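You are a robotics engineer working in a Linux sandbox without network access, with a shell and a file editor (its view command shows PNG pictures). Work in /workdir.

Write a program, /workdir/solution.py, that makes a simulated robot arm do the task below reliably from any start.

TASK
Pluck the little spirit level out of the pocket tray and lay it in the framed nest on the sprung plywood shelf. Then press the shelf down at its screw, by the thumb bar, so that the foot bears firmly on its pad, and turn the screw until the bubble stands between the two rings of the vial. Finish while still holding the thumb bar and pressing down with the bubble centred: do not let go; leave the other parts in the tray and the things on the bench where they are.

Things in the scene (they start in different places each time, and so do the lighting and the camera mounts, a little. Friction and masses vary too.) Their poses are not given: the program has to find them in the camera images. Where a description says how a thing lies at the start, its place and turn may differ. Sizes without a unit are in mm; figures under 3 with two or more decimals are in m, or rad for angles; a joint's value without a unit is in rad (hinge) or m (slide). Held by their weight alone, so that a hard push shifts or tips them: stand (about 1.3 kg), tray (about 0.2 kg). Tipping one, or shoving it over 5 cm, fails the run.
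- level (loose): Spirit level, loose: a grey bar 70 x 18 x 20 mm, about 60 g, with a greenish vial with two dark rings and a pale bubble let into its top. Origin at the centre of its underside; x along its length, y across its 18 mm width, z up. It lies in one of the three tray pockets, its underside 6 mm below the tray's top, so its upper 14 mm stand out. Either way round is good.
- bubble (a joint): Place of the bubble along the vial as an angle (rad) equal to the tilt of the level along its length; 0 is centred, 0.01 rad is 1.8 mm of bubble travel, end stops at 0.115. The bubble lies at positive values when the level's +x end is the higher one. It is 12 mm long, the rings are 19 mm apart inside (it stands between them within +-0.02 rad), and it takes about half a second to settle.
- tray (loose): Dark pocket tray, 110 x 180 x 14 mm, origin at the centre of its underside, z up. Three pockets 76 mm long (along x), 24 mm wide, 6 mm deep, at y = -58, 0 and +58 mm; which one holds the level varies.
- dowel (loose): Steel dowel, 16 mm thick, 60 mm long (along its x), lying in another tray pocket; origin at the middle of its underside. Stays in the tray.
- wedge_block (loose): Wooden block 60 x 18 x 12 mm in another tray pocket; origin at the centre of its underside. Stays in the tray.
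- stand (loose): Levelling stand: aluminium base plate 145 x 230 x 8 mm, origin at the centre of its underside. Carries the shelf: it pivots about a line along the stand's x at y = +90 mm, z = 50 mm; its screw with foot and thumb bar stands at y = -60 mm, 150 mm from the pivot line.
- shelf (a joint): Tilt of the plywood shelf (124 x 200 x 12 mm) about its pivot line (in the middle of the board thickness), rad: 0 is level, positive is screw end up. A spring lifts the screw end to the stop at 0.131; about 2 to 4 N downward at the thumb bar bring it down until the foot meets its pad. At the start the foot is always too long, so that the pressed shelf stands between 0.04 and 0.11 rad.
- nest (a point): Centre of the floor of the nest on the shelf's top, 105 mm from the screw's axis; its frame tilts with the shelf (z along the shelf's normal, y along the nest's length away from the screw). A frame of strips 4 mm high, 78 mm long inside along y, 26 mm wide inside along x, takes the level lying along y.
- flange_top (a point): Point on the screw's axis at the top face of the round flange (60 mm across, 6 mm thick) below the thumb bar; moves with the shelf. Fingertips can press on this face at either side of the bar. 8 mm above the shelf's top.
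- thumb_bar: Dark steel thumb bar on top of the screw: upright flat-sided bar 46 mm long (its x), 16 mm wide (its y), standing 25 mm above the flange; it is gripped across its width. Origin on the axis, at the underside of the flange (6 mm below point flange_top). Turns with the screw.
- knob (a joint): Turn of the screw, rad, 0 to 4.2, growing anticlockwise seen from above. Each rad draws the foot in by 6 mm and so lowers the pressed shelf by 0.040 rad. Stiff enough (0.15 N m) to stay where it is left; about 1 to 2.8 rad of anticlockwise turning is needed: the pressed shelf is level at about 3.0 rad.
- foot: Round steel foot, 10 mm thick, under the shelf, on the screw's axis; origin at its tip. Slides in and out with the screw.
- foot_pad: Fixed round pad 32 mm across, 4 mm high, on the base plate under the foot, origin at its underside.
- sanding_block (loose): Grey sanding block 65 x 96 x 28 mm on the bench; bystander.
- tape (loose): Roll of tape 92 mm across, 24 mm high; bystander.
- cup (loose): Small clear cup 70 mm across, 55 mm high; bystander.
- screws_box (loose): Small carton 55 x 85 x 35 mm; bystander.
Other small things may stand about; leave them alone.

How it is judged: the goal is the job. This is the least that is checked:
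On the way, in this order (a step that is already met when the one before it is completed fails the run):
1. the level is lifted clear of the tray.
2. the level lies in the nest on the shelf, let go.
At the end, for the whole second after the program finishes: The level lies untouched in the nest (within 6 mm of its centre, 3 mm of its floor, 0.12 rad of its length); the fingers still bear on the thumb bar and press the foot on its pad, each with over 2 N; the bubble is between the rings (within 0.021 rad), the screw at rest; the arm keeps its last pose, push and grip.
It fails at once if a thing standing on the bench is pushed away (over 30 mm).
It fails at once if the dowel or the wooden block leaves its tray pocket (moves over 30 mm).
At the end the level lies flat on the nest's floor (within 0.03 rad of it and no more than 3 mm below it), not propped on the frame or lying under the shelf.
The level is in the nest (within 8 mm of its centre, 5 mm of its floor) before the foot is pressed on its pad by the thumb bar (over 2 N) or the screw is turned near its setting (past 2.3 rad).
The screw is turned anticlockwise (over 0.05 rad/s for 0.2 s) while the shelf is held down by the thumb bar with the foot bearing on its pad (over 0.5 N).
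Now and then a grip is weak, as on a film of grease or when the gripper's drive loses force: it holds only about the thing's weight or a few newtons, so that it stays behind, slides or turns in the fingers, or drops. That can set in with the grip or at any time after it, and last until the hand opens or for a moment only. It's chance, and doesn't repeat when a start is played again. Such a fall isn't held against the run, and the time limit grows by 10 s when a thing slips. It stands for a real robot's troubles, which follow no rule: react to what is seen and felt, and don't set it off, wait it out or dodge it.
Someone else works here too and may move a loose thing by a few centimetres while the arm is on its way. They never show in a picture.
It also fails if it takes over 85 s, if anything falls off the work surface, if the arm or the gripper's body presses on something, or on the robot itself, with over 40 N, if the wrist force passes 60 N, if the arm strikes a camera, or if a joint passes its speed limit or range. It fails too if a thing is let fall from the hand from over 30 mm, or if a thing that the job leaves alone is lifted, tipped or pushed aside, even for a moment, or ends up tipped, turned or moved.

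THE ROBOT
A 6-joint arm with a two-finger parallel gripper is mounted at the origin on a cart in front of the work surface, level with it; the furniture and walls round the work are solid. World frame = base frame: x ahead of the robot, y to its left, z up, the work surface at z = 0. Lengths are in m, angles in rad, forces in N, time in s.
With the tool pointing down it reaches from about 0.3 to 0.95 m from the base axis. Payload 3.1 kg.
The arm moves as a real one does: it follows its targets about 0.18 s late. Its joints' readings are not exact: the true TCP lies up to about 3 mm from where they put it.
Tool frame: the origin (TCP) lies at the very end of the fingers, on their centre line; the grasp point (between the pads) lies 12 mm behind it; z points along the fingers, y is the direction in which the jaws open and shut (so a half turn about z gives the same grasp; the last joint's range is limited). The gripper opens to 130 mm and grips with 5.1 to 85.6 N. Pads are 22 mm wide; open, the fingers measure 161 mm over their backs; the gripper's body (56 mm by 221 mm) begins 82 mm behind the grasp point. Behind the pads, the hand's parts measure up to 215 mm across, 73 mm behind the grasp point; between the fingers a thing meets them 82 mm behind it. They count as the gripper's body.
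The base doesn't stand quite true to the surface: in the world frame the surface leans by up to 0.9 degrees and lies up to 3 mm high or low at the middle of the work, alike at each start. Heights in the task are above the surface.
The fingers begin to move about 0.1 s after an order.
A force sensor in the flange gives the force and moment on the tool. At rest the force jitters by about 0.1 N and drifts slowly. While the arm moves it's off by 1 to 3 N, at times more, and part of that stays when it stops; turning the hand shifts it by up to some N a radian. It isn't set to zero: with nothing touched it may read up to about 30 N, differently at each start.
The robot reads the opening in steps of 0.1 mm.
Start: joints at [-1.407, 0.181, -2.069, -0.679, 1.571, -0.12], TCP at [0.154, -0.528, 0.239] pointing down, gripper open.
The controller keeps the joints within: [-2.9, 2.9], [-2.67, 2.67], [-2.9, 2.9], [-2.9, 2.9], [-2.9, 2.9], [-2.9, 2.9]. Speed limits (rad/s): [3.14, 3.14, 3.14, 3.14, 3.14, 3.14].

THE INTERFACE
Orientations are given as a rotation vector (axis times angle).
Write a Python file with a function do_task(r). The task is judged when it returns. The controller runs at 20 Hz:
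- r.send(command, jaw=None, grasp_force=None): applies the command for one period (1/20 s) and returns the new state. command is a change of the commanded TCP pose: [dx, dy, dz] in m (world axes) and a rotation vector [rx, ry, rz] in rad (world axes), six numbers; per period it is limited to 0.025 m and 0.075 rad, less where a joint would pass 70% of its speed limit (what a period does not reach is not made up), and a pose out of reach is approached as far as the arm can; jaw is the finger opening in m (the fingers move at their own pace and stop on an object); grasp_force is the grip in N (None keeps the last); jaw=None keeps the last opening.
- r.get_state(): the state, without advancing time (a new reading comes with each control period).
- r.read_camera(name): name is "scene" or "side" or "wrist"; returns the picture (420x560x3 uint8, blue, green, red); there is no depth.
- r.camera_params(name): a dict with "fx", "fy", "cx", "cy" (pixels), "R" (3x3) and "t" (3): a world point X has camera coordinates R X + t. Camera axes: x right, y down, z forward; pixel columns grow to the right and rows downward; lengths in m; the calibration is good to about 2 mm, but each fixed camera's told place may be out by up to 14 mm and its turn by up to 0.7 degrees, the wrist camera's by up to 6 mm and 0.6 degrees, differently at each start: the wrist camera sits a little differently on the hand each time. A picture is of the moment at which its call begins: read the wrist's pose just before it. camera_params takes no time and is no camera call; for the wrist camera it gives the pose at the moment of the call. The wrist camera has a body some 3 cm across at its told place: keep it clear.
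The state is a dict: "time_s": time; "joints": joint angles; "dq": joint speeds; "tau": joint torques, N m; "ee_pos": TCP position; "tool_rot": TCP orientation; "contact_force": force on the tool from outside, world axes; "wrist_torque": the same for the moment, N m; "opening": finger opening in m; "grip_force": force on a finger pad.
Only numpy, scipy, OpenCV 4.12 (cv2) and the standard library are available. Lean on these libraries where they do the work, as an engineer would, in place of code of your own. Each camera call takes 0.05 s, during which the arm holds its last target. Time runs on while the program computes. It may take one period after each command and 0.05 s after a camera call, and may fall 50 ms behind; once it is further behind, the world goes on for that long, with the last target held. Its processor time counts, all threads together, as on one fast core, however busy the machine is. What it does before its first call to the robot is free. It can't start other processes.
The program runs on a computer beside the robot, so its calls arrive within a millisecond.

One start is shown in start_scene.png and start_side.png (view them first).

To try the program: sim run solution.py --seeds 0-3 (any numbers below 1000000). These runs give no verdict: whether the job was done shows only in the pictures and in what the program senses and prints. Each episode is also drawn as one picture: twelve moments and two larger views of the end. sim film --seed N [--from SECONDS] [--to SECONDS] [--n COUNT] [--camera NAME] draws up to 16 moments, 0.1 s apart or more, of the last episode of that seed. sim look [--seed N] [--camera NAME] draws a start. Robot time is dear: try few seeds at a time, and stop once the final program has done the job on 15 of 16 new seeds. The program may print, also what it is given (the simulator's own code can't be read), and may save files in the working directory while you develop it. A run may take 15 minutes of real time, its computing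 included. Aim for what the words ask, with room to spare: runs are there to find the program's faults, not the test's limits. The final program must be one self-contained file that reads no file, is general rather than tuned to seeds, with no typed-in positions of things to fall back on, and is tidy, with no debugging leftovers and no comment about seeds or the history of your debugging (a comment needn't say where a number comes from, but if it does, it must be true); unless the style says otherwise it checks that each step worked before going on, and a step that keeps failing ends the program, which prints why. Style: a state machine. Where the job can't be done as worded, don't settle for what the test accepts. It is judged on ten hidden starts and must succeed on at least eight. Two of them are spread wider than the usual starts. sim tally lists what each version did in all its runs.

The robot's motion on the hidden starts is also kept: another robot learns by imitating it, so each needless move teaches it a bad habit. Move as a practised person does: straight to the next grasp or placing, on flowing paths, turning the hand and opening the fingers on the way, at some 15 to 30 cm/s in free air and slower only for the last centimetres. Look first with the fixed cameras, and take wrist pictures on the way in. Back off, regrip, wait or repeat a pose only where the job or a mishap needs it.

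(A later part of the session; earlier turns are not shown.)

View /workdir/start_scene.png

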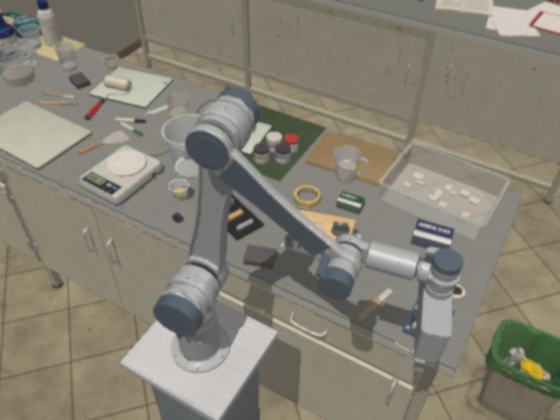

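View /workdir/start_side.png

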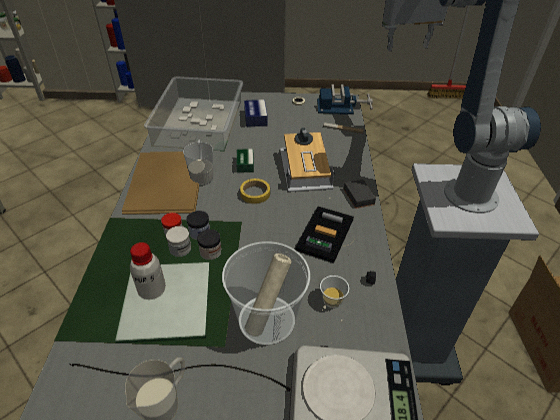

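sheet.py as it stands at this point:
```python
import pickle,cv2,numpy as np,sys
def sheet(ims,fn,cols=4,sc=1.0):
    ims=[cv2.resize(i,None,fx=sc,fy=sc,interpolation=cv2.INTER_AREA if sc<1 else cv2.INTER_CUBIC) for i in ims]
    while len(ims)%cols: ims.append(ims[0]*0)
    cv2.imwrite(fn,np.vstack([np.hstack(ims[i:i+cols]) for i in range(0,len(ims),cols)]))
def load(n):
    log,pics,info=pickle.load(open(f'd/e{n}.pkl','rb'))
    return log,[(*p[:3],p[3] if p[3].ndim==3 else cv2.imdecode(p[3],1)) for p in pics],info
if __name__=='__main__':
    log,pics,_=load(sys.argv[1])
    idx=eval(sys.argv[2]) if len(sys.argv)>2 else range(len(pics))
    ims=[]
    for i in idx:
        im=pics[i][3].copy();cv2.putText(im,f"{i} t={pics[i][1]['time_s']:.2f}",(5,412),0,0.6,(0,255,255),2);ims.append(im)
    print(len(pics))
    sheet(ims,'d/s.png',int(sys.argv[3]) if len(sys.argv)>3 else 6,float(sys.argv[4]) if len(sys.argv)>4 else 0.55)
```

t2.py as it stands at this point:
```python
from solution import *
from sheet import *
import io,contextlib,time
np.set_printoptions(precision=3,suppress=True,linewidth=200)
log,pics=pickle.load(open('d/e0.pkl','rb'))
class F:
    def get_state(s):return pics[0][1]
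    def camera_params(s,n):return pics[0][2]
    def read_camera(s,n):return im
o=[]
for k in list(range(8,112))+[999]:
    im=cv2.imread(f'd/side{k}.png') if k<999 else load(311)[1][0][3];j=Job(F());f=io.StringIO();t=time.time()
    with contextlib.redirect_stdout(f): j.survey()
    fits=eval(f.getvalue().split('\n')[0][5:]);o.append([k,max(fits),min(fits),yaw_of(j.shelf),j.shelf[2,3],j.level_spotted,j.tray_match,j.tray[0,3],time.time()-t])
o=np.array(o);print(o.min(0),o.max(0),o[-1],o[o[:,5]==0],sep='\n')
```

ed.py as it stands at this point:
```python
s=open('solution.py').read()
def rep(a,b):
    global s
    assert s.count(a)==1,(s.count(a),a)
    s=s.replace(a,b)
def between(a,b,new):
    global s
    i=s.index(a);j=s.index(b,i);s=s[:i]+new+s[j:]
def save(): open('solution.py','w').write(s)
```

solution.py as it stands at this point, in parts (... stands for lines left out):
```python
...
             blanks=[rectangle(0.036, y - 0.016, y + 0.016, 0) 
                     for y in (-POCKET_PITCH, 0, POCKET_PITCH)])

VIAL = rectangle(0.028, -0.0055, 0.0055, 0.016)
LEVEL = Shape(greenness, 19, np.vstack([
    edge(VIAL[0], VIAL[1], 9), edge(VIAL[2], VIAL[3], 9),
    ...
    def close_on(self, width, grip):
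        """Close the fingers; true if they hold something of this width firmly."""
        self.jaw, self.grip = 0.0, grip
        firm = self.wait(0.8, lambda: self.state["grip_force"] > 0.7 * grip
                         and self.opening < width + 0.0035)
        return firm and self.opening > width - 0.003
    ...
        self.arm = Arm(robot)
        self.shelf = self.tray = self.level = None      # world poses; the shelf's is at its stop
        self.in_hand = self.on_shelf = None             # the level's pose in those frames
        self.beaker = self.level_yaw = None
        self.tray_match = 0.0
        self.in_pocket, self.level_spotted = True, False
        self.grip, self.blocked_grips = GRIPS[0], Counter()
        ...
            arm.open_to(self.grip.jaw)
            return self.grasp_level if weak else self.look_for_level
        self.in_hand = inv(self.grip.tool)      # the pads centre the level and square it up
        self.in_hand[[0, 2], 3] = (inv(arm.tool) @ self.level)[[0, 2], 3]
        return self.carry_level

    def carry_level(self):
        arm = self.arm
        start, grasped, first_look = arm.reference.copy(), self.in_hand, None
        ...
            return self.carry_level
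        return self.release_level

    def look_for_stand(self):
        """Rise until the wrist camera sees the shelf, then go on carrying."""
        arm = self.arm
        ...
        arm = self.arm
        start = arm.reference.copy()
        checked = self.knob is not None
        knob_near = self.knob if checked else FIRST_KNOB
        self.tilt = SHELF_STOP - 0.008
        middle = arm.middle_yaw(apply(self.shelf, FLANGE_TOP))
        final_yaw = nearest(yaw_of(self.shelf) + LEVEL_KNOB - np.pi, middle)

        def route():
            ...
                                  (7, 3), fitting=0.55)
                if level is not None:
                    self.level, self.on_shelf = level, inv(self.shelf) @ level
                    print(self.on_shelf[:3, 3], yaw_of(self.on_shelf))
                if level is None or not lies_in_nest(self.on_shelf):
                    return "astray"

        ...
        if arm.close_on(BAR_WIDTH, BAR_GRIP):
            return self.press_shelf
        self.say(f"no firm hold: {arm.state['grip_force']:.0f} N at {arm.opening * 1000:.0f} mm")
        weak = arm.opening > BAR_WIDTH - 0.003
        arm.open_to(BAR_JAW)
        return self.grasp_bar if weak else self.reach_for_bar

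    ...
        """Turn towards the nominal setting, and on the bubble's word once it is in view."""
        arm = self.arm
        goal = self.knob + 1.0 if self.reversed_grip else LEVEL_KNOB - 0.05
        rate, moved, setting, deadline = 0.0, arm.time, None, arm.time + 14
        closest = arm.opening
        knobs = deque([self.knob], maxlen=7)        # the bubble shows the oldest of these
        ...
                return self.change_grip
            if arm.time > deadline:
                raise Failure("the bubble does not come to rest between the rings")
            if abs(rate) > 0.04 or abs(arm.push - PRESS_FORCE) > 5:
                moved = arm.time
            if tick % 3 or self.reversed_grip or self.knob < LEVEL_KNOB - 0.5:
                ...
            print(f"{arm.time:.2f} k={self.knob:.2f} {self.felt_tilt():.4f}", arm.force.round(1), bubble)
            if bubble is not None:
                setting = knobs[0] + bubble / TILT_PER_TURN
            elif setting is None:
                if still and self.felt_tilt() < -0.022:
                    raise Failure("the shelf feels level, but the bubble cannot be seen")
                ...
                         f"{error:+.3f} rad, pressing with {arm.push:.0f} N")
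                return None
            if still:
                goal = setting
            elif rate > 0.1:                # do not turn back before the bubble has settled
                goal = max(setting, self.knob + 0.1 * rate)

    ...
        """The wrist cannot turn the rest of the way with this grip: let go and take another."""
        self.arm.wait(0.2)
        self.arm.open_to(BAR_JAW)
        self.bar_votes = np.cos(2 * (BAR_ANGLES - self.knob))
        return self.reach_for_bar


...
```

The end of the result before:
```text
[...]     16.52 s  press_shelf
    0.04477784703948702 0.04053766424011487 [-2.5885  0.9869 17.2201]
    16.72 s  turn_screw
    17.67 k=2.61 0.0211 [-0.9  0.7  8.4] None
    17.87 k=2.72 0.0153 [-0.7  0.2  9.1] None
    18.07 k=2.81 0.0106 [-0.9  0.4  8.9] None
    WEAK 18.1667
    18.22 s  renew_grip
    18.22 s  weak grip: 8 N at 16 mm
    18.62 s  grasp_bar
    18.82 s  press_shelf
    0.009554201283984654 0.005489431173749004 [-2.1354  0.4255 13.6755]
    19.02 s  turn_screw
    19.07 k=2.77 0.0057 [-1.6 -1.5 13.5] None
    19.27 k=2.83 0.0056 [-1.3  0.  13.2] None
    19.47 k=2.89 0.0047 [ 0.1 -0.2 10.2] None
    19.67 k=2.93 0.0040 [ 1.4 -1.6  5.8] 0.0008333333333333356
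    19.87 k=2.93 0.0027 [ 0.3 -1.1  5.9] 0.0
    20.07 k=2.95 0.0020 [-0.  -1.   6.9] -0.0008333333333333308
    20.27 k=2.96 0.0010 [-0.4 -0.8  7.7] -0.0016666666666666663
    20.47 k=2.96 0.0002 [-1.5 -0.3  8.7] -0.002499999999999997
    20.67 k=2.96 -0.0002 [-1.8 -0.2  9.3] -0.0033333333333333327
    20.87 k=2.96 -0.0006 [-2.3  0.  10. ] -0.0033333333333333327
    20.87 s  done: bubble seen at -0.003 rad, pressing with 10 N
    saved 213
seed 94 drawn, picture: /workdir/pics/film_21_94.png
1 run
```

```bash
cd /workdir; cat > t2.py <<'E'
from solution import *
from sheet import *
np.set_printoptions(precision=3,suppress=True,linewidth=200)
log,pics,info=load(213)
for s,_,_ in log:
    if 5.8<s['time_s']<6.7: print(round(s['time_s'],2),round(s['opening'],4),round(s['grip_force'],1))
P=[p for p in pics if 5.1<p[1]['time_s']<8.7]
sheet([cv2.resize(p[3][180:360,250:350],None,fx=3,fy=3,interpolation=2) for p in P[3:9]+P[-6:]],'d/s.png',6)
g=inv(GRIPS[0].tool)
for c,s,p,im in P[:-1]:
    v=View(im,p,info['mount'])
    for sig in ((.002,.002,.0002,1e-4,1e-3,.01),(.001,.001,.003,1e-4,.05,.01),(.01,.002,.02,1e-4,.3,.01),(.0003,.002,.02,1e-4,.3,.01)):
        l,a,b=fit_edges(v,greenness(im),LEVEL.edges,g,sig,(7,4,2),11);d=inv(g)@l
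        print(d[[0,2],3]*1000,round(turn_of(d)[1],3),round(b,2),end=' | ')
    print(round(s['time_s'],2))
E
python3 t2.py
```

View /workdir/d/s.png

```text
5.82 0.0178 25.0
5.92 0.0178 25.0
5.97 0.0178 25.0
6.02 0.0178 25.0
6.12 0.018 6.6
6.17 0.018 5.8
6.22 0.018 5.7
6.32 0.0177 25.0
6.37 0.0177 25.0
6.42 0.0177 25.0
6.52 0.0177 25.0
6.57 0.0177 25.0
6.62 0.0177 25.0
[-0.32   0.133] 0.0 0.93 | [3.973 7.424] -0.066 0.93 | [ 6.365 11.327] -0.107 0.87 | [0.268 1.733] 0.005 0.97 | 5.22
[-0.336  0.143] 0.0 0.93 | [4.414 8.116] -0.074 0.93 | [ 6.917 12.202] -0.116 0.87 | [0.281 1.721] 0.003 0.97 | 5.42
[-0.319  0.116] 0.0 0.93 | [3.633 6.717] -0.063 0.97 | [ 6.29  10.899] -0.11 0.97 | [0.249 1.461] 0.001 0.93 | 5.62
[-0.271  0.118] 0.0 0.93 | [3.913 7.092] -0.066 0.97 | [ 6.036 10.431] -0.104 0.93 | [0.272 1.453] 0.002 0.93 | 5.82
[-0.272  0.117] 0.0 0.93 | [4.246 7.59 ] -0.073 0.93 | [ 6.867 11.726] -0.118 0.93 | [0.238 1.382] 0.003 0.93 | 6.02
[ 0.905 -0.026] -0.0 0.93 | [3.474 3.848] -0.054 0.97 | [6.029 7.845] -0.099 0.97 | [ 0.155 -1.333] 0.01 0.97 | 6.22
[ 1.615 -0.085] -0.0 0.93 | [4.242 3.144] -0.067 0.97 | [6.439 6.702] -0.106 0.93 | [ 0.261 -3.32 ] 0.006 0.97 | 6.42
[ 1.618 -0.094] -0.0 0.93 | [4.121 2.864] -0.066 0.93 | [7.272 8.018] -0.121 0.93 | [ 0.181 -3.331] 0.008 0.83 | 6.62
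[ 1.619 -0.083] -0.0 0.93 | [5.036 4.359] -0.082 0.93 | [7.463 8.333] -0.124 0.93 | [ 0.287 -3.238] 0.005 0.93 | 6.82
[ 1.602 -0.087] -0.0 0.93 | [5.102 4.501] -0.084 1.0 | [8.338 9.752] -0.139 0.97 | [ 0.328 -3.112] 0.005 0.93 | 7.02
[ 1.776 -0.098] -0.0 0.93 | [4.258 3.052] -0.067 0.9 | [7.176 7.836] -0.118 0.9 | [ 0.223 -3.187] 0.011 0.9 | 7.22
[ 1.791 -0.101] -0.0 0.93 | [4.056 2.7  ] -0.063 0.97 | [7.106 7.645] -0.116 0.93 | [ 0.224 -3.22 ] 0.011 0.97 | 7.42
[ 1.822 -0.104] -0.0 0.9 | [3.993 2.44 ] -0.064 0.9 | [7.98  9.114] -0.133 0.87 | [ 0.196 -3.349] 0.011 0.83 | 7.62
[ 1.595 -0.088] -0.0 0.97 | [5.674 5.4  ] -0.095 0.93 | [8.383 9.79 ] -0.141 0.93 | [ 0.25  -3.287] 0.006 0.93 | 7.82
[ 2.003 -0.055] -0.0 0.93 | [4.309 2.96 ] -0.07 0.9 | [7.779 8.699] -0.13 0.9 | [ 0.182 -3.387] 0.012 0.97 | 8.02
```

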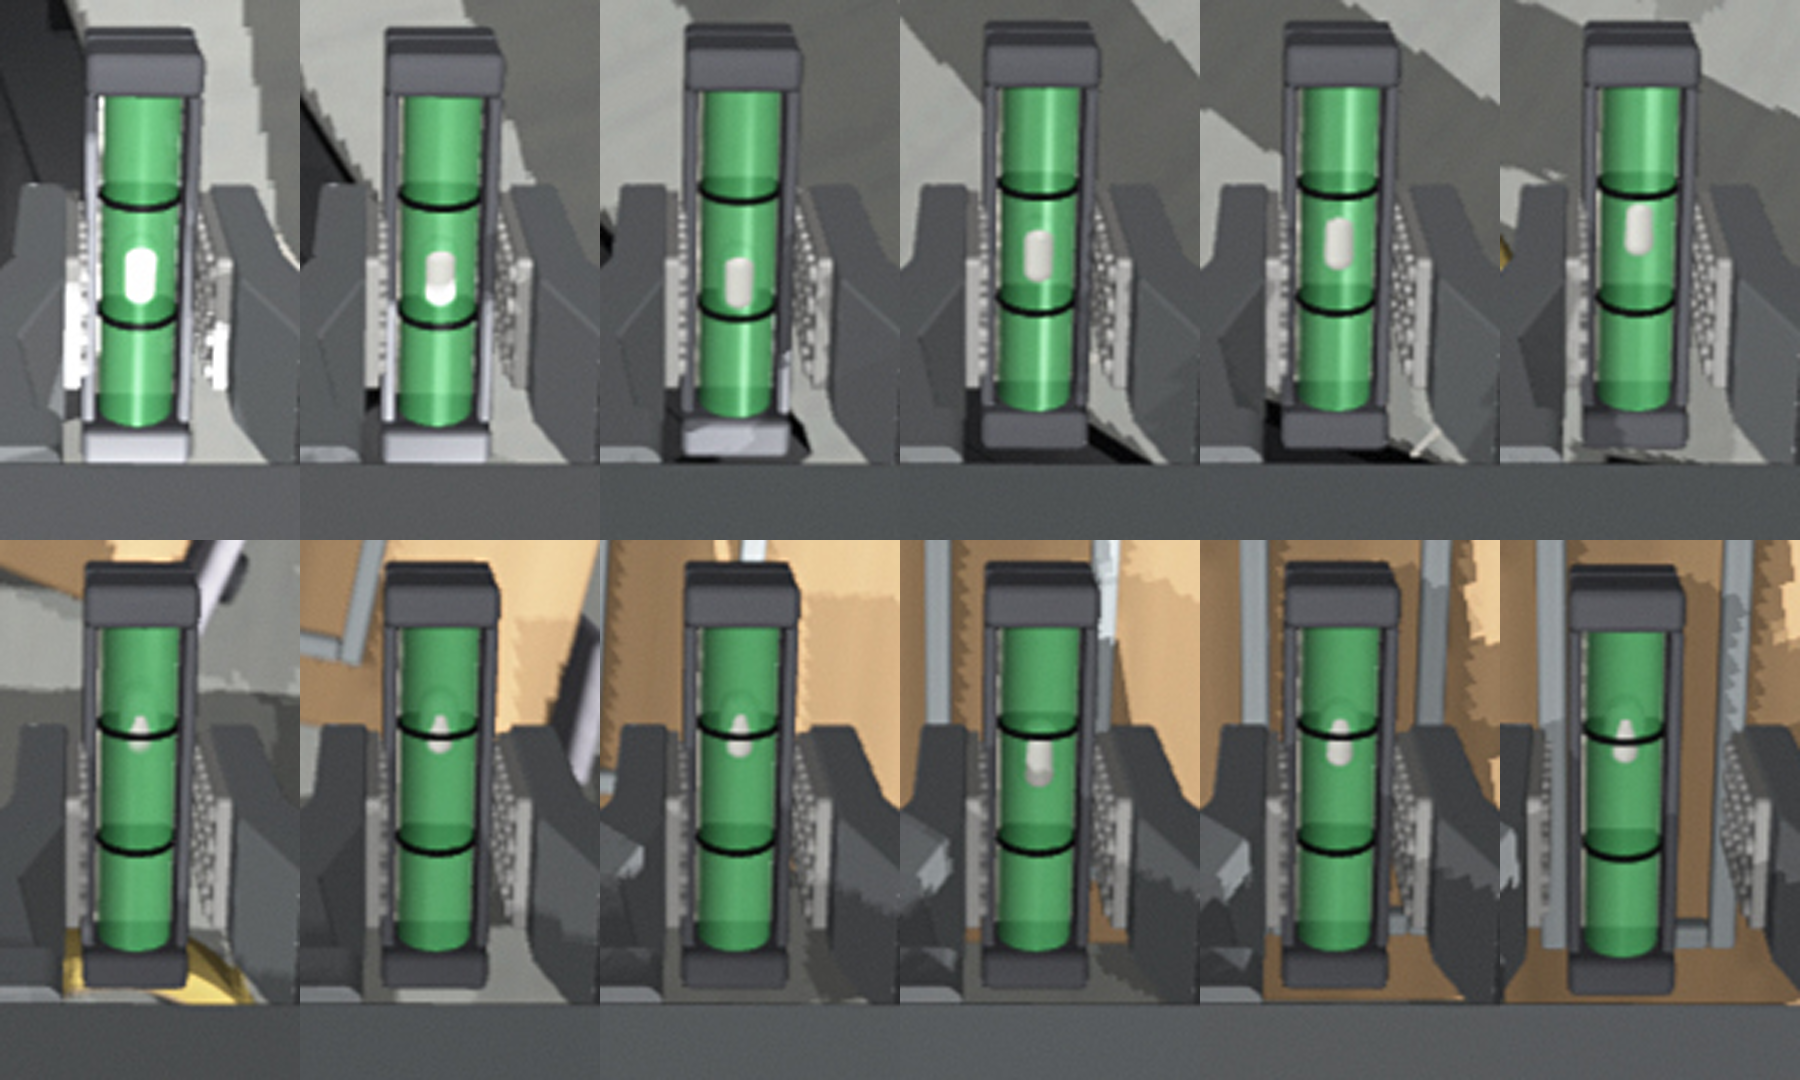

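```bash
cd /workdir; python3 - <<'E'
from ed import *
import ed,re
between("    def carry_level","    def look_for_stand",'''    def track_in_hand(self, view):
        """Note any slide or turn of the level in the fingers since the first look at it."""
        tool, sliding = self.arm.tool, (0.0003, 0.0003, 0.02, 1e-4, 0.3, 0.01)
        if self.first_look is None:
            level = LEVEL.fit(view, tool @ self.in_hand, (0.002, 0.002, 2e-4, 1e-4, 1e-3, 0.01),
                              fitting=0.5)
            if level is not None:
                self.in_hand = inv(tool) @ level
                level = LEVEL.fit(view, level, sliding, (4, 2), fitting=0.5)
            if level is not None:
                self.first_look = (self.in_hand, inv(tool) @ level)
            return
        grasped, looked = self.first_look
        level = LEVEL.fit(view, tool @ grasped, sliding, (8, 4, 2), fitting=0.6)
        if level is not None:
            slide = inv(tool @ looked) @ level
            slipped = slide[2, 3] < -0.0012 or abs(turn_of(slide)[1]) > 0.04
            if slipped and self.in_hand is grasped:
                self.say("the level has shifted in the fingers")
            self.in_hand = grasped @ slide if slipped else grasped

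    def carry_level(self):
        arm = self.arm
        start = arm.reference.copy()
        yaw = nearest(yaw_of(self.shelf) - np.pi / 2 - self.grip.turn,
                      arm.middle_yaw(self.shelf[:3, 3]))
        way_round = -np.pi / 2 if self.grip.turn == 0 else np.pi / 2
        near_beaker = self.beaker_gap(apply(arm.tool, self.grip.hull)) < 0.06

        def route():
            nest = self.shelf @ frame(NEST, (0, 0, way_round))
            place, above = (hand_pose(nest @ frame((0, 0, z)) @ inv(self.in_hand), yaw)
                            for z in (-0.0005, 0.06))
            height = max(above[2] + (0.04 if near_beaker else -0.02), start[2] + 0.03)
            return [np.r_[start[:2], height, start[3:]], above, place, place]

        def watch():
            view = arm.wrist_view()
            if arm.opening < self.grip.width - 0.003:
                return "lost"
            self.track_in_hand(view)
            self.level = arm.tool @ self.in_hand
            view.hide(apply(self.level, LEVEL_BODY))
            self.track_shelf(view)

        word = arm.glide(route, watch, lambda: self.fresh("shelf"), touch=3.0)
        if word in ("arrived", "touched"):
            return self.release_level
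        self.say(f"did not get the level to the nest ({word})")
        return {"lost": self.look_for_level, "unsure": self.look_for_stand,
                "blocked": self.carry_level}[word]

''')
rep("        self.in_hand[[0, 2], 3] = (inv(arm.tool) @ self.level)[[0, 2], 3]\n","        self.in_hand[[0, 2], 3] = (inv(arm.tool) @ self.level)[[0, 2], 3]\n        self.first_look = None\n")
rep("        self.beaker = self.level_yaw = None\n","        self.beaker = self.level_yaw = self.first_look = None\n")
rep("VIAL = rect","LEVEL_BODY = np.vstack([rectangle(0.037, -0.010, 0.010, z) for z in (0, LEVEL_HEIGHT)])\nVIAL = rect")
rep("firm = self.wait(0.8,","firm = self.wait(0.55,")
rep("        weak = arm.opening > BAR_WIDTH - 0.003\n","        weak = abs(arm.opening - BAR_WIDTH) < 0.0035\n")
rep("        self.bar_votes = np.cos(2 * (BAR_ANGLES - self.knob))\n","")
rep("        knob_near = self.knob if checked else FIRST_KNOB\n","        knob_near = self.knob if checked else FIRST_KNOB\n        if checked:     # the screw may have been turned since the votes were cast\n            self.bar_votes = 0.3 * np.cos(2 * (BAR_ANGLES - knob_near))\n")
rep("* 7e-6","* 9e-6")
rep("abs(arm.push - PRESS_FORCE) > 5","abs(arm.push - PRESS_FORCE) > 3.5")
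between("            elif setting is None:","            if still:\n                goal = setting",'''            elif setting is None:           # not seen yet: the gripper's body may still hide it
                if still and self.felt_tilt() > 0.015:
                    goal += self.felt_tilt() / TILT_PER_TURN
                elif still and peeks < 2:
                    goal, peeks = goal + 0.1, peeks + 1
                elif still and peeks == 2:
                    goal, peeks = goal - 0.2, peeks + 1
                elif still:
                    raise Failure("the screw is at its nominal setting, but the bubble is not seen")
                continue
            error = (setting - self.knob) * TILT_PER_TURN
            if still and abs(error) < BUBBLE_TOLERANCE:
                self.say(f"done: bubble {'reckoned' if bubble is None else 'seen'} at "
                         f"{error:+.3f} rad, pressing with {arm.push:.0f} N")
                return None
''')
rep("rate, moved, setting, deadline = 0.0, arm.time, None, arm.time + 14","rate, peeks, setting, moved, deadline = 0.0, 0, None, arm.time, arm.time + 14")
rep("                    print(self.on_shelf[:3, 3], yaw_of(self.on_shelf))\n","                    x, y = 1000 * (self.on_shelf[:2, 3] - NEST[:2])\n                    self.say(f\"the level lies {x:+.1f}, {y:+.1f} mm from the nest's centre\")\n")
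ed.s=re.sub(r'\n {8,}print\((?!f"\{self\.arm\.time:5|f"Stopped).*','',ed.s)
save()
E
sed -n 275,1200p solution.py; cat > t2.py <<'E'
from solution import *
from sheet import *
np.set_printoptions(precision=1,suppress=True,linewidth=200)
for n in (347,467,942,748,464,362,3,4,213,535):
    log,pics,info=load(n);o=[]
    for c,s,p,im in pics:
        if c!='wrist' or not 2.8<s['time_s']<4.3:continue
        v=View(im,p,frame(s['ee_pos'],s['tool_rot'])@info['mount']);v.clear[315:]=0
        sc,g=LEVEL.search(v,info['tray']@POCKET_FLOOR,(.008,.066),(0,))
        l=LEVEL.fit(v,g,(0.01, 0.01, .02, 1e-4, 0.003, 0.1),(6,4,2),shown=.7)
        if l is not None:o.append((inv(g)@l)[2,3]*1000)
    print(n,np.array(o))
E
python3 t2.py
```

```text

    def fit(self, view, guess, sigmas, reaches=(6, 3), shown=0.3, fitting=0.7):
        """The pose measured from a close guess, or None if the thing is not seen there."""
        if view.shows(apply(guess, self.edges[:, :3])).mean() < shown:
            return None
        pose, in_view, fits = fit_edges(view, self.channel(view.image), self.edges, guess, sigmas,
                                        reaches, self.contrast * 0.6)
        return pose if in_view >= shown and fits >= fitting else None


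BOARD = rectangle(0.0614, -0.1825, 0.0158, 0.006)
FLANGE = circle(FLANGE_TOP, 0.0294, 28)
SHELF = Shape(woodiness, 25, np.vstack([
    ring_of_edges(BOARD, 12, 0.012),
    ring_of_edges(rectangle(0.0177, -0.0887, -0.0013, 0.010)[::-1], 7, 0.004, -1),
    ring_of_edges(rectangle(0.0132, -0.0842, -0.0058, 0.010), 5, 0.004, -1),
    ring_of_edges(FLANGE[::-1], 1, 0.006, -1)]), BOARD, rim=0.025, cell=0.005, holes=[FLANGE])

POCKET_FLOOR = frame((0, 0, TRAY_HEIGHT - POCKET_DEPTH))
TRAY_TOP = rectangle(0.055, -0.090, 0.090, TRAY_HEIGHT)
TRAY = Shape(darkness, 30, ring_of_edges(TRAY_TOP, 10, TRAY_HEIGHT), TRAY_TOP, rim=0.012, cell=0.005,
             blanks=[rectangle(0.036, y - 0.016, y + 0.016, 0) 
                     for y in (-POCKET_PITCH, 0, POCKET_PITCH)])

LEVEL_BODY = np.vstack([rectangle(0.037, -0.010, 0.010, z) for z in (0, LEVEL_HEIGHT)])
VIAL = rectangle(0.028, -0.0055, 0.0055, 0.016)
LEVEL = Shape(greenness, 19, np.vstack([
    edge(VIAL[0], VIAL[1], 9), edge(VIAL[2], VIAL[3], 9),
    *(edge((x, -y, LEVEL_HEIGHT), (x, y, LEVEL_HEIGHT), 3)      # the ends and the rings
      for x, y in ((0.0279, 0.002), (-0.0279, -0.002), (0.0112, -0.002), (-0.0112, 0.002)))]),
    VIAL, rim=0.008, cell=0.002)

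# The rim of the large clear beaker: the one thing near the work that is tall enough to meet the hand.
BEAKER_RADIUS, BEAKER_HEIGHT = 0.090, 0.175
BEAKER = Shape(pale_lines, 15, None, circle((0, 0, BEAKER_HEIGHT), BEAKER_RADIUS, 48), rim=0.005,
               cell=0.002, holes=[circle((0, 0, BEAKER_HEIGHT), BEAKER_RADIUS - 0.004, 48)])

# Outline of a finger as the wrist camera sees it: tool frame, y counted from the pad's face.
FINGER = np.array([(0.0099, 0.0053, 0.0), (0.0099, 0.0103, 0.0),
                   (0.0097, 0.0103, -0.0290), (0.0109, 0.0164, -0.0498)])


def calibrate_wrist(mean_picture, params, told_mount, opening):
    """The wrist camera's pose in the tool frame, fitted to the dark outlines of the fingers."""
    view = View(mean_picture, params, told_mount)
    edges = []
    for side in (-1, 1):
        corners = ((FINGER + (0, opening / 2, 0)) * (1, side, 1))[::side]
        edges += [edge(a, b, 7) for a, b in zip(corners, corners[1:])]
    edges = np.vstack(edges)
    pixels = view.project(edges[:, :3])
    _, normals, _, _ = find_edges(mean_picture, view, edges[:, :3], edges[:, 3:6], 1)
    shifts = np.mgrid[-9:9.1:0.75, -9:9.1:0.75, -9:9.1:3].reshape(3, -1).T / 1000
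    pixels = view.project(edges[None, :, :3] + shifts[:, None])
    steps = sample(mean_picture, pixels - 1.5 * normals) - sample(mean_picture, pixels + 1.5 * normals)
    shift = shifts[np.clip(steps, -25, 25).sum(axis=1).argmax()]
    pose, _, fits = fit_edges(view, mean_picture, edges, frame(shift),
                              (0.005, 0.005, 0.005, 0.003, 0.003, 0.007), (4, 2), 6)
    return inv(pose) @ told_mount if fits > 0.7 else None


BAR_ANGLES = np.arange(180) * np.pi / 180


def bar_evidence(view, shelf):
    """For each of BAR_ANGLES, how much the top of the thumb bar outshines its rounded edges."""
    top = shelf @ frame(FLANGE_TOP) @ frame((0, 0, BAR_HEIGHT - 0.001))
    along = np.r_[-0.019:-0.0089:0.002, 0.009:0.0191:0.002]
    across = np.array([-0.0075, -0.0045, 0.0045, 0.0075])
    flat = (along[:, None] + 1j * across).ravel() * np.exp(1j * BAR_ANGLES)[:, None]
    pixels = view.project(apply(top, np.dstack([flat.real, flat.imag, np.zeros(flat.shape)])))
    shade = np.log(sample(brightness(view.image), pixels) + 5).reshape(len(BAR_ANGLES), -1, 4)
    shown = sample(view.clear, pixels).reshape(shade.shape).min(axis=2, keepdims=True) > 0.99
    return (shown * np.clip(shade[..., 1:3] - shade[..., ::3], -0.15, 0.15)).mean(axis=(1, 2))


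def match_shelf(view, guess, radius):
    """Best match of the shelf near a guess, with the stand kept upright on the bench."""
    _, found = SHELF.search(view, guess, radius, np.arange(-0.48, 0.5, 0.06))
    upright = guess @ frame(turn=(SHELF_STOP, 0, 0))
    moved = inv(upright) @ found
    return upright @ frame((*moved[:2, 3], 0), (0, 0, yaw_of(moved))) @ inv(upright) @ guess


def covers(top, pose):
    """Whether a pose lies over a rectangle."""
    return (top[0, :2] < pose[:2, 3]).all() and (pose[:2, 3] < top[2, :2]).all()


def lies_in_nest(on_shelf):
    """Whether a level, by its pose in the shelf's frame, is clear of the nest's strips."""
    x, y = on_shelf[:2, 3] - NEST[:2]
    askew = abs(nearest(yaw_of(on_shelf) - np.pi / 2, 0, np.pi))
    return abs(x) + askew * LEVEL_LENGTH / 2 < 0.0043 and -0.0035 < y < 0.0046


def read_bubble(view, level):
    """The bubble's angle, positive towards the level's +x end, or None if it is not in view."""
    cell = 0.0003
    plan = view.plan(view.image, level @ frame((0, 0, LEVEL_HEIGHT - 0.001)), (0.034, 0.014), cell)
    x = (np.arange(plan.shape[1]) - plan.shape[1] // 2) * cell
    green = cv2.morphologyEx(np.uint8(greenness(plan) > 16), cv2.MORPH_OPEN, np.ones((5, 5)))
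    if not green.any():
        return None
    vial = cv2.fillConvexPoly(np.zeros_like(green), cv2.convexHull(cv2.findNonZero(green)), 1)
    vial = cv2.erode(vial, np.ones((7, 1))) > 0
    width = vial.sum(axis=0)
    usual = np.median(plan[..., 1][green > 0])
    glow = np.where(width > 0, (plan[..., 1] * vial).sum(axis=0) / np.maximum(width, 1) / usual, 1)
    middles = x[abs(x) < 0.008]
    rings = np.array([np.interp(middles + side * RING_PLACE, x, glow) for side in (-1, 1)])
    best = rings.sum(axis=0).argmin()
    if rings[:, best].max() > 0.8 or width[abs(x - middles[best]) < 0.012].min() * cell < 0.005:
        return None
    pale = vial & (plan[..., 2] > 0.8 * plan[..., 1]) & (plan[..., 1] > 0.6 * usual)
    bubble = x[(pale.sum(axis=0) * cell > 0.0015) & (abs(x - middles[best]) < 0.02)]
    if not 0.005 < len(bubble) * cell < 0.016:
        return None
    return (np.mean(np.percentile(bubble, (10, 90))) - middles[best]) / BUBBLE_TRAVEL


# -------------------------------------------------------------------------------------- motion

class Arm:
    """Follows reference poses, takes pictures, and keeps the force sensor's zero."""

    SPEED, TURN_RATE, TOUCH_SPEED = 0.26, 1.0, 0.03
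    ACCELERATION, BRAKING, CORNERING = 0.7, 0.45, 0.9
    LAGS = np.arange(0.085, 0.5, 0.01)      # the arm's impulse response: a delay and two lags
    LAG_WEIGHTS = (LAGS - 0.083) * np.exp(-(LAGS - 0.083) / 0.057)

    def __init__(self, robot):
        self.robot = robot
        self.state = robot.get_state()
        self.reference = hand_pose(self.tool, self.state["joints"][0] - self.state["joints"][5])
        self.command = self.reference.copy()
        self.trim = np.zeros(6)
        self.history = deque([np.r_[self.time, self.reference]], maxlen=12)
        self.force_zero = self.state["contact_force"]
        self.jaw = self.grip = self.mount = None

    @property
    def time(self):
        return self.state["time_s"]

    @property
    def opening(self):
        return self.state["opening"]

    @property
    def tool(self):
        return frame(self.state["ee_pos"], self.state["tool_rot"])

    @property
    def pose(self):
        return hand_pose(self.tool, self.reference[5])

    @property
    def force(self):
        return self.state["contact_force"] - self.force_zero

    @property
    def push(self):
        """Force with which the fingers press along their length."""
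        return -self.force @ self.tool[:3, 2]

    def middle_yaw(self, place):
        """The hand's yaw at which the last joint would stand at zero above a place."""
        here = self.state["ee_pos"]
        return (self.state["joints"][0] + np.arctan2(place[1], place[0])
                - np.arctan2(here[1], here[0]))

    def step(self, reference=None, free=False):
        """One control period.  In free air, the standing error of the servo is trimmed out."""
        if reference is not None:
            self.reference = np.array(reference)
        if free:
            past = np.array(self.history)
            sent = past[np.maximum(np.searchsorted(past[:, 0], self.time - self.LAGS) - 1, 0), 1:]
            expected = np.average(sent, axis=0, weights=self.LAG_WEIGHTS)
            self.trim += 0.06 * np.clip(expected - self.pose, -0.003, 0.003)
        change = self.reference + self.trim - self.command
        change /= max(1.0, norm(change[:3]) / 0.0248, norm(change[3:]) / 0.074)
        turn = turn_of(hand_frame(self.command + change) @ inv(hand_frame(self.command)))
        self.command = self.command + change
        self.history.append(np.r_[self.time, self.command - self.trim])
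        self.state = self.robot.send(np.r_[change[:3], turn], jaw=self.jaw, grasp_force=self.grip)

    def wait(self, seconds, until=lambda: False):
        end = self.time + seconds
        while self.time < end - 1e-6:
            self.step()
            if until():
                return True
        return False

    def close_on(self, width, grip):
        """Close the fingers; true if they hold something of this width firmly."""
        self.jaw, self.grip = 0.0, grip
        firm = self.wait(0.55, lambda: self.state["grip_force"] > 0.7 * grip
                         and self.opening < width + 0.0035)
        return firm and self.opening > width - 0.003

    def open_to(self, jaw):
        """Open the fingers, and return once they are most of the way there."""
        enough = self.opening + 0.45 * (jaw - self.opening)
        self.jaw = jaw
        self.wait(0.8, lambda: self.opening > enough)

    def picture(self, name):
        """A picture, the camera's parameters, and its told pose; the state is of that moment."""
        self.state = self.robot.get_state()
        params = self.robot.camera_params(name)
        to_camera = np.eye(4)
        to_camera[:3, :3], to_camera[:3, 3] = params["R"], params["t"]
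        return self.robot.read_camera(name), params, inv(to_camera)

    def wrist_view(self):
        """A wrist picture with the fingers, their slides and the gripper's body masked."""
        image, params, _ = self.picture("wrist")
        tool, half = self.tool, self.opening / 2
        view = View(image, params, tool @ self.mount)
        for side in (-1, 1):
            tip, knee, root, slide = (
                rectangle(x, side * half, side * (half + thick), z) for x, thick, z in
                ((0.012, 0.012, 0.001), (0.012, 0.012, -0.028), (0.013, 0.03, -0.075),
                 (0.021, 0.08, -0.085)))
            for block in ((tip, knee), (knee, root), (slide, slide - (0, 0, 0.035))):
                view.hide(apply(tool, np.vstack(block)))
        view.hide(apply(tool, rectangle(0.036, -0.11, 0.11, -0.12)))
        return view

    def glide(self, route, watch=lambda: None, ready=lambda: True, touch=None, creep=0.010,
              hover=0.045):
        """Follow a spline through the control poses that route() gives, which may drift.

        watch() may take a picture every third period, and ends the move by returning a word.
        The last stretch (hover) is entered only when ready().  With touch given, the very end
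        (creep) is slow, and a push of that many newtons there ends the move.
        Returns watch's word, "arrived", "touched", "blocked" or "unsure".
        """
        start = self.reference.copy()
        controls = np.array([start, *route()])
        knots = np.r_[0, 0, np.linspace(0, 1, len(controls) - 1), 1, 1]
        grid = np.linspace(0, 1, 160)
        basis = BSpline.design_matrix(grid, knots, 2).toarray()
        self.force_zero = self.state["contact_force"]
        progress = speed = waited = 0.0
        for tick in itertools.count():
            dt = PERIOD * (1.0 if tick % 3 == 1 else 1.5)   # a picture's period is shared out
            drift = np.array([start, *route()]) - controls
            swerve = 0.35 * basis[np.searchsorted(grid, progress)] @ drift
            controls += 0.35 * drift / max(1.0, norm(swerve[:3]) / 0.006, norm(swerve[3:]) / 0.03)
            path = basis @ controls
            arc, limits = self.speed_limits(path)
            if touch is not None:
                limits[arc[1:] > arc[-1] - creep] = self.TOUCH_SPEED
            here = np.interp(progress, grid, arc)
            left, ahead = arc[-1] - here, arc[1:] > here
            if left < hover - 0.005:        # committed, unless the goal runs away
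                settled = left < 0.03 or norm(drift[-1, :3]) < 0.008
            else:
                settled = ready() and norm(drift[-1, :3]) < 0.008 and abs(drift[-1, 5]) < 0.1
            room = max(left - (0.0 if settled else hover), 0.0)
            allowed = np.r_[limits[ahead] ** 2 + 2 * self.BRAKING * (arc[1:][ahead] - here),
                            2 * self.BRAKING * room].min() ** 0.5
            speed = min(self.SPEED, speed + self.ACCELERATION * dt, allowed)
            progress = np.interp(here + min(speed * dt, room), arc, grid)
            self.step([np.interp(progress, grid, column) for column in path.T], free=True)

            gap = norm(self.pose[:3] - path[-1, :3])
            near = touch is not None and gap < creep + 0.002
            if (near and self.push > touch) or (tick > 4 and norm(self.force) > 16):
                self.step(self.pose)
                return "touched" if near else "blocked"
            if not near:
                self.force_zero = self.force_zero + 0.25 * self.force
            waited = waited + dt if room < 1e-4 else 0.0
            if waited and settled and (gap < 0.0015 or waited > 0.4):
                return "arrived"
            if waited > 1.2 and not (ready() and waited < 3.0):
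                return "unsure"
            if tick % 3 == 2:
                word = watch()
                self.state = self.robot.get_state()
                if word is not None:
                    return word

    def speed_limits(self, path):
        """Length along a path (turning counts too), and the speed that each piece allows."""
        moves = np.diff(path, axis=0)
        turns = norm(moves[:, 3:], axis=1) + 1e-9
        lengths = np.hypot(norm(moves[:, :3], axis=1), 0.7 * turns * self.SPEED / self.TURN_RATE)
        bends = norm(np.diff(moves[:, :3] / lengths[:, None], axis=0), axis=1) / lengths[1:]
        return (np.r_[0, np.cumsum(lengths)],
                np.minimum(np.sqrt(self.CORNERING / (np.r_[bends, 0] + 1e-6)),
                           self.TURN_RATE * lengths / turns))


class Grip:
    """A way to hold the level: across its width or its ends, leaning about the jaws' axis."""
< truncated lines 302-535 >
...             if view.shows(apply(self.shelf, FLANGE)).all():
                    self.track_shelf(view)
                self.track_level_in_tray(view)
            else:
                self.track_loose_level(arm.wrist_view(), 0.04)
            self.level_grasp(self.grip)
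            if arm.pose[2] > self.level[2, 3] + 0.09 and self.spare_room(self.grip) < (
                    -0.012 if self.in_pocket else -0.002):
                self.choose_grip()
            arm.jaw = self.grip.jaw

        word = arm.glide(route, watch, lambda: self.fresh("level"), touch=4,
                         hover=0.095 if first else 0.045)
        miss = inv(self.level @ self.grip.tool) @ arm.tool
        if word == "touched":
            arm.step(backed_off(arm.pose, 0.001))
        if word in ("arrived", "touched") and norm(miss[:2, 3]) < 0.007 and miss[2, 3] > -0.004:
            return self.grasp_level
        self.say(f"did not get to the level ({word})")
        self.blocked_grips[self.grip] += word in ("touched", "blocked")
        return self.look_for_level

    def look_for_level(self):
        """Rise until the wrist camera sees the level, near where it was last known to be."""
        arm = self.arm
        arm.jaw = self.grip.jaw
        self.in_pocket, self.seen["level"] = False, -np.inf
        last = self.level[:3, 3]
        for height, shift in ((0.16, 0), (0.26, 0), (0.26, 0.15), (0.26, -0.15)):
            start = arm.reference.copy()
            ahead = np.array([np.cos(start[5]), np.sin(start[5])])
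            post = np.r_[last[:2] + (shift - 0.02) * ahead, max(height, start[2]), 0, 0, start[5]]
            rise = np.r_[start[:2], max(SAFE_HEIGHT, start[2]), start[3:]]

            def watch():
                return "found" if self.track_loose_level(arm.wrist_view(), 0.12) else None

            if arm.glide(lambda: [rise, post], watch) == "found" or watch():
                return self.reach_for_level
        raise Failure("the level is nowhere to be seen with its vial up")

    def grasp_level(self):
        arm = self.arm
        if not arm.close_on(self.grip.width, LEVEL_GRIP):
            self.say(f"no firm hold: {arm.state['grip_force']:.0f} N at {arm.opening * 1000:.0f} mm")
            weak = abs(arm.opening - self.grip.width) < 0.002
            arm.open_to(self.grip.jaw)
            return self.grasp_level if weak else self.look_for_level
        self.in_hand = inv(self.grip.tool)      # the pads centre the level and square it up
        self.in_hand[[0, 2], 3] = (inv(arm.tool) @ self.level)[[0, 2], 3]
        self.first_look = None
        return self.carry_level

    def track_in_hand(self, view):
        """Note any slide or turn of the level in the fingers since the first look at it."""
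        tool, sliding = self.arm.tool, (0.0003, 0.0003, 0.02, 1e-4, 0.3, 0.01)
        if self.first_look is None:
            level = LEVEL.fit(view, tool @ self.in_hand, (0.002, 0.002, 2e-4, 1e-4, 1e-3, 0.01),
                              fitting=0.5)
            if level is not None:
                self.in_hand = inv(tool) @ level
                level = LEVEL.fit(view, level, sliding, (4, 2), fitting=0.5)
            if level is not None:
                self.first_look = (self.in_hand, inv(tool) @ level)
            return
        grasped, looked = self.first_look
        level = LEVEL.fit(view, tool @ grasped, sliding, (8, 4, 2), fitting=0.6)
        if level is not None:
            slide = inv(tool @ looked) @ level
            slipped = slide[2, 3] < -0.0012 or abs(turn_of(slide)[1]) > 0.04
            if slipped and self.in_hand is grasped:
                self.say("the level has shifted in the fingers")
            self.in_hand = grasped @ slide if slipped else grasped

    def carry_level(self):
        arm = self.arm
        start = arm.reference.copy()
        yaw = nearest(yaw_of(self.shelf) - np.pi / 2 - self.grip.turn,
                      arm.middle_yaw(self.shelf[:3, 3]))
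        way_round = -np.pi / 2 if self.grip.turn == 0 else np.pi / 2
        near_beaker = self.beaker_gap(apply(arm.tool, self.grip.hull)) < 0.06

        def route():
            nest = self.shelf @ frame(NEST, (0, 0, way_round))
            place, above = (hand_pose(nest @ frame((0, 0, z)) @ inv(self.in_hand), yaw)
                            for z in (-0.0005, 0.06))
            height = max(above[2] + (0.04 if near_beaker else -0.02), start[2] + 0.03)
            return [np.r_[start[:2], height, start[3:]], above, place, place]

        def watch():
            view = arm.wrist_view()
            if arm.opening < self.grip.width - 0.003:
                return "lost"
            self.track_in_hand(view)
            self.level = arm.tool @ self.in_hand
            view.hide(apply(self.level, LEVEL_BODY))
            self.track_shelf(view)

        word = arm.glide(route, watch, lambda: self.fresh("shelf"), touch=3.0)
        if word in ("arrived", "touched"):
            return self.release_level
        self.say(f"did not get the level to the nest ({word})")
        return {"lost": self.look_for_level, "unsure": self.look_for_stand,
                "blocked": self.carry_level}[word]

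    def look_for_stand(self):
        """Rise until the wrist camera sees the shelf, then go on carrying."""
        arm = self.arm
        start = arm.reference.copy()
        post = np.r_[apply(self.shelf, NEST)[:2], 0.27, 0, 0, start[5]]

        def watch():
            self.track_shelf(arm.wrist_view(), 0.15)
            return "found" if self.fresh("shelf") else None

        if arm.glide(lambda: [backed_off(start, 0.05), post], watch) != "found":
            raise Failure("the stand is not where it was, nor near there")
        return self.carry_level

    def release_level(self):
        arm = self.arm
        arm.wait(0.05)
        self.level = arm.tool @ self.in_hand
        arm.open_to(self.grip.width + BAR_JAW - LEVEL_WIDTH)
        self.on_shelf = inv(self.shelf) @ self.level
        return self.reach_for_bar

    # ---- states: the screw

    def shelf_at(self, tilt):
        return self.shelf @ frame(turn=(SHELF_STOP - tilt, 0, 0))

    def bar_pose(self, yaw_near):
        """The hand on the flange.  Unless reversed, its camera sees the vial near the setting."""
        angle = self.knob - (0 if self.reversed_grip else np.pi)
        return hand_pose(self.shelf_at(self.tilt) @ frame(FLANGE_TOP, (0, 0, angle)) @ FLIP, yaw_near)

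    def felt_tilt(self):
        """The shelf's tilt as the height of the fingertips tells it."""
        return SHELF_STOP + ((inv(self.shelf) @ self.arm.tool)[2, 3] - FLANGE_TOP[2]) / SCREW_ARM

    def reach_for_bar(self):
        """Cross to the thumb bar, checking on the way up that the level lies in the nest."""
        arm = self.arm
        start = arm.reference.copy()
        checked = self.knob is not None
        knob_near = self.knob if checked else FIRST_KNOB
        if checked:     # the screw may have been turned since the votes were cast
            self.bar_votes = 0.3 * np.cos(2 * (BAR_ANGLES - knob_near))
        self.tilt = SHELF_STOP - 0.008
        middle = arm.middle_yaw(apply(self.shelf, FLANGE_TOP))
        final_yaw = nearest(yaw_of(self.shelf) + LEVEL_KNOB - np.pi, middle)

        def route():
            self.knob = nearest(BAR_ANGLES[self.bar_votes.argmax()], knob_near, np.pi)
            yaw = final_yaw - (LEVEL_KNOB - self.knob)
            self.reversed_grip = middle - yaw > LAST_JOINT_LIMIT - (0.1 if self.reversed_grip else 0)
            grasp = self.bar_pose(yaw + np.pi * self.reversed_grip)
            return [backed_off(start, 0.05), backed_off(grasp, 0.065), grasp, grasp]

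        def watch():
            nonlocal checked
            view = arm.wrist_view()
            if (inv(self.shelf @ frame(FLANGE_TOP)) @ arm.tool)[2, 3] > 0.012:
                self.track_shelf(view)
            if (inv(self.shelf @ frame(NEST)) @ arm.tool)[2, 3] > LEVEL_HEIGHT + 0.008:
                arm.jaw = BAR_JAW
            if not checked:
                checked = True
                guess = frame((*self.on_shelf[:2, 3], NEST[2]), (0, 0, yaw_of(self.on_shelf)))
                level = LEVEL.fit(view, self.shelf @ guess, (0.003, 0.003, 2e-4, 1e-4, 1e-3, 0.05),
                                  (7, 3), fitting=0.55)
                if level is not None:
                    self.level, self.on_shelf = level, inv(self.shelf) @ level
                    x, y = 1000 * (self.on_shelf[:2, 3] - NEST[:2])
                    self.say(f"the level lies {x:+.1f}, {y:+.1f} mm from the nest's centre")
                if level is None or not lies_in_nest(self.on_shelf):
                    return "astray"

        word = arm.glide(route, watch, lambda: self.fresh("shelf"), touch=7)
        if word == "astray":
            self.say("the level does not lie in the nest")
            self.knob = None
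            return self.look_for_level
        if word in ("arrived", "touched"):
            return self.grasp_bar
        self.say(f"did not get to the thumb bar ({word})")
        return self.reach_for_bar

    def grasp_bar(self):
        arm = self.arm
        if arm.close_on(BAR_WIDTH, BAR_GRIP):
            return self.press_shelf
        self.say(f"no firm hold: {arm.state['grip_force']:.0f} N at {arm.opening * 1000:.0f} mm")
        weak = abs(arm.opening - BAR_WIDTH) < 0.0035
        arm.open_to(BAR_JAW)
        return self.grasp_bar if weak else self.reach_for_bar

    def lead(self, lowering, turning=0.0):
        """One period of leading the bar down (m) and round (rad), yielding to side forces."""
        arm = self.arm
        self.knob += turning
        self.tilt -= lowering / SCREW_ARM + turning * TILT_PER_TURN
        side = arm.force - arm.tool[:3, 2] * (arm.force @ arm.tool[:3, 2])
        self.shelf = frame(side * max(1 - 10.0 / max(norm(side), 1e-6), 0) * 8e-6) @ self.shelf
        arm.step(self.bar_pose(arm.reference[5]))

    def bear_down(self, turning=0.0):
        self.lead(np.clip(PRESS_FORCE - self.arm.push, -20, 15) * 9e-6, turning)

    def press_shelf(self):
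        """Lower the shelf against its spring until the foot is felt on its pad."""
        arm = self.arm
        expected = (LEVEL_KNOB - self.knob) * TILT_PER_TURN
        while arm.push < 7.5:
            if self.tilt < -0.045:
                raise Failure("the foot does not meet its pad")
            self.lead(PERIOD * np.clip((self.tilt - expected - 0.01) * 0.4, 0.005, 0.014))
        for _ in range(4):
            self.bear_down()
        return self.turn_screw

    def see_bubble(self):
        """The bubble's angle, positive when the screw end is high, or None if out of view."""
        along = frame((*self.on_shelf[:2, 3], NEST[2]),
                      (0, 0, nearest(yaw_of(self.on_shelf), -np.pi / 2, np.pi)))
        view = self.arm.wrist_view()
        return read_bubble(view, self.shelf_at(self.felt_tilt()) @ along)

    def turn_screw(self):
        """Turn towards the nominal setting, and on the bubble's word once it is in view."""
        arm = self.arm
        goal = self.knob + 1.0 if self.reversed_grip else LEVEL_KNOB - 0.05
        rate, peeks, setting, moved, deadline = 0.0, 0, None, arm.time, arm.time + 14
        closest = arm.opening
        knobs = deque([self.knob], maxlen=7)        # the bubble shows the oldest of these
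        for tick in itertools.count():
            left = goal - self.knob
            wanted = np.sign(left) * min(1.3 * abs(left) ** 0.5, 10 * abs(left)) * (arm.push > 6)
            wanted = np.clip(wanted, -0.25, 0.9)
            rate += np.clip(wanted - rate, -0.3, 0.15)
            self.bear_down(rate * PERIOD)
            knobs.append(self.knob)
            closest = min(closest, arm.opening)
            if arm.state["grip_force"] < 0.4 * BAR_GRIP or arm.opening > closest + 0.002:
                return self.renew_grip
            if arm.state["joints"][5] < -LAST_JOINT_LIMIT + 0.15 or (
                    self.reversed_grip and goal - self.knob < 0.05):
                return self.change_grip
            if arm.time > deadline:
                raise Failure("the bubble does not come to rest between the rings")
            if abs(rate) > 0.04 or abs(arm.push - PRESS_FORCE) > 3.5:
                moved = arm.time
            if tick % 3 or self.reversed_grip or self.knob < LEVEL_KNOB - 0.5:
                continue
            bubble, still = self.see_bubble(), arm.time - moved > 0.4
            if bubble is not None:
                setting = knobs[0] + bubble / TILT_PER_TURN
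            elif setting is None:           # not seen yet: the gripper's body may still hide it
                if still and self.felt_tilt() > 0.015:
                    goal += self.felt_tilt() / TILT_PER_TURN
                elif still and peeks < 2:
                    goal, peeks = goal + 0.1, peeks + 1
                elif still and peeks == 2:
                    goal, peeks = goal - 0.2, peeks + 1
                elif still:
                    raise Failure("the screw is at its nominal setting, but the bubble is not seen")
                continue
            error = (setting - self.knob) * TILT_PER_TURN
            if still and abs(error) < BUBBLE_TOLERANCE:
                self.say(f"done: bubble {'reckoned' if bubble is None else 'seen'} at "
                         f"{error:+.3f} rad, pressing with {arm.push:.0f} N")
                return None
            if still:
                goal = setting
            elif rate > 0.1:                # do not turn back before the bubble has settled
                goal = max(setting, self.knob + 0.1 * rate)

    def renew_grip(self):
        """The bar turns in the fingers: open them, ease off, and line up with it again."""
        arm = self.arm
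        self.say(f"weak grip: {arm.state['grip_force']:.0f} N at {arm.opening * 1000:.0f} mm")
        arm.jaw = max(BAR_JAW, arm.opening + 0.004)
        ahead = self.knob_lead() + max(arm.opening - BAR_WIDTH, 0) / PAD_WIDTH
        for _ in range(8):
            self.lead(-0.0002 + ahead / 8 * TILT_PER_TURN * SCREW_ARM, -ahead / 8)
        return self.grasp_bar

    def knob_lead(self):
        """How far the hand's turning lags behind its reference."""
        return self.arm.reference[5] - self.arm.pose[5]

    def change_grip(self):
        """The wrist cannot turn the rest of the way with this grip: let go and take another."""
        self.arm.wait(0.2)
        self.arm.open_to(BAR_JAW)
        return self.reach_for_bar


def do_task(r):
    try:
        Job(r).run()
    except Failure as reason:
        print(f"Stopped: {reason}")
347 [1.3 2.4 2.3 1.4 1.1 1.3 1. ]
467 [-0.1  0.9 -0.1  0.5  0.   0.9  1.6]
942 [-44.   -3.2  -2.5  -2.3  -0.6   0.7   0.2]
748 [ 0.1 -0.2  1.9  2.3]
464 [-2.3 -2.3 -1.4 -0.8 -0.9 -0.3 -0.4]
362 [1.6 1.5 0.8 0.4 0.1 0.4 2.2]
3 [1.4 1.5 1.  0.8]
4 [-2.5 -0.8]
213 [-2.8 -2.4 -1.9 -1.2 -0.3 -0.8 -1.6 -0.9]
535 [-3.4 -2.6 -1.1 -1.1 -0.  -0.  -0.9]
```

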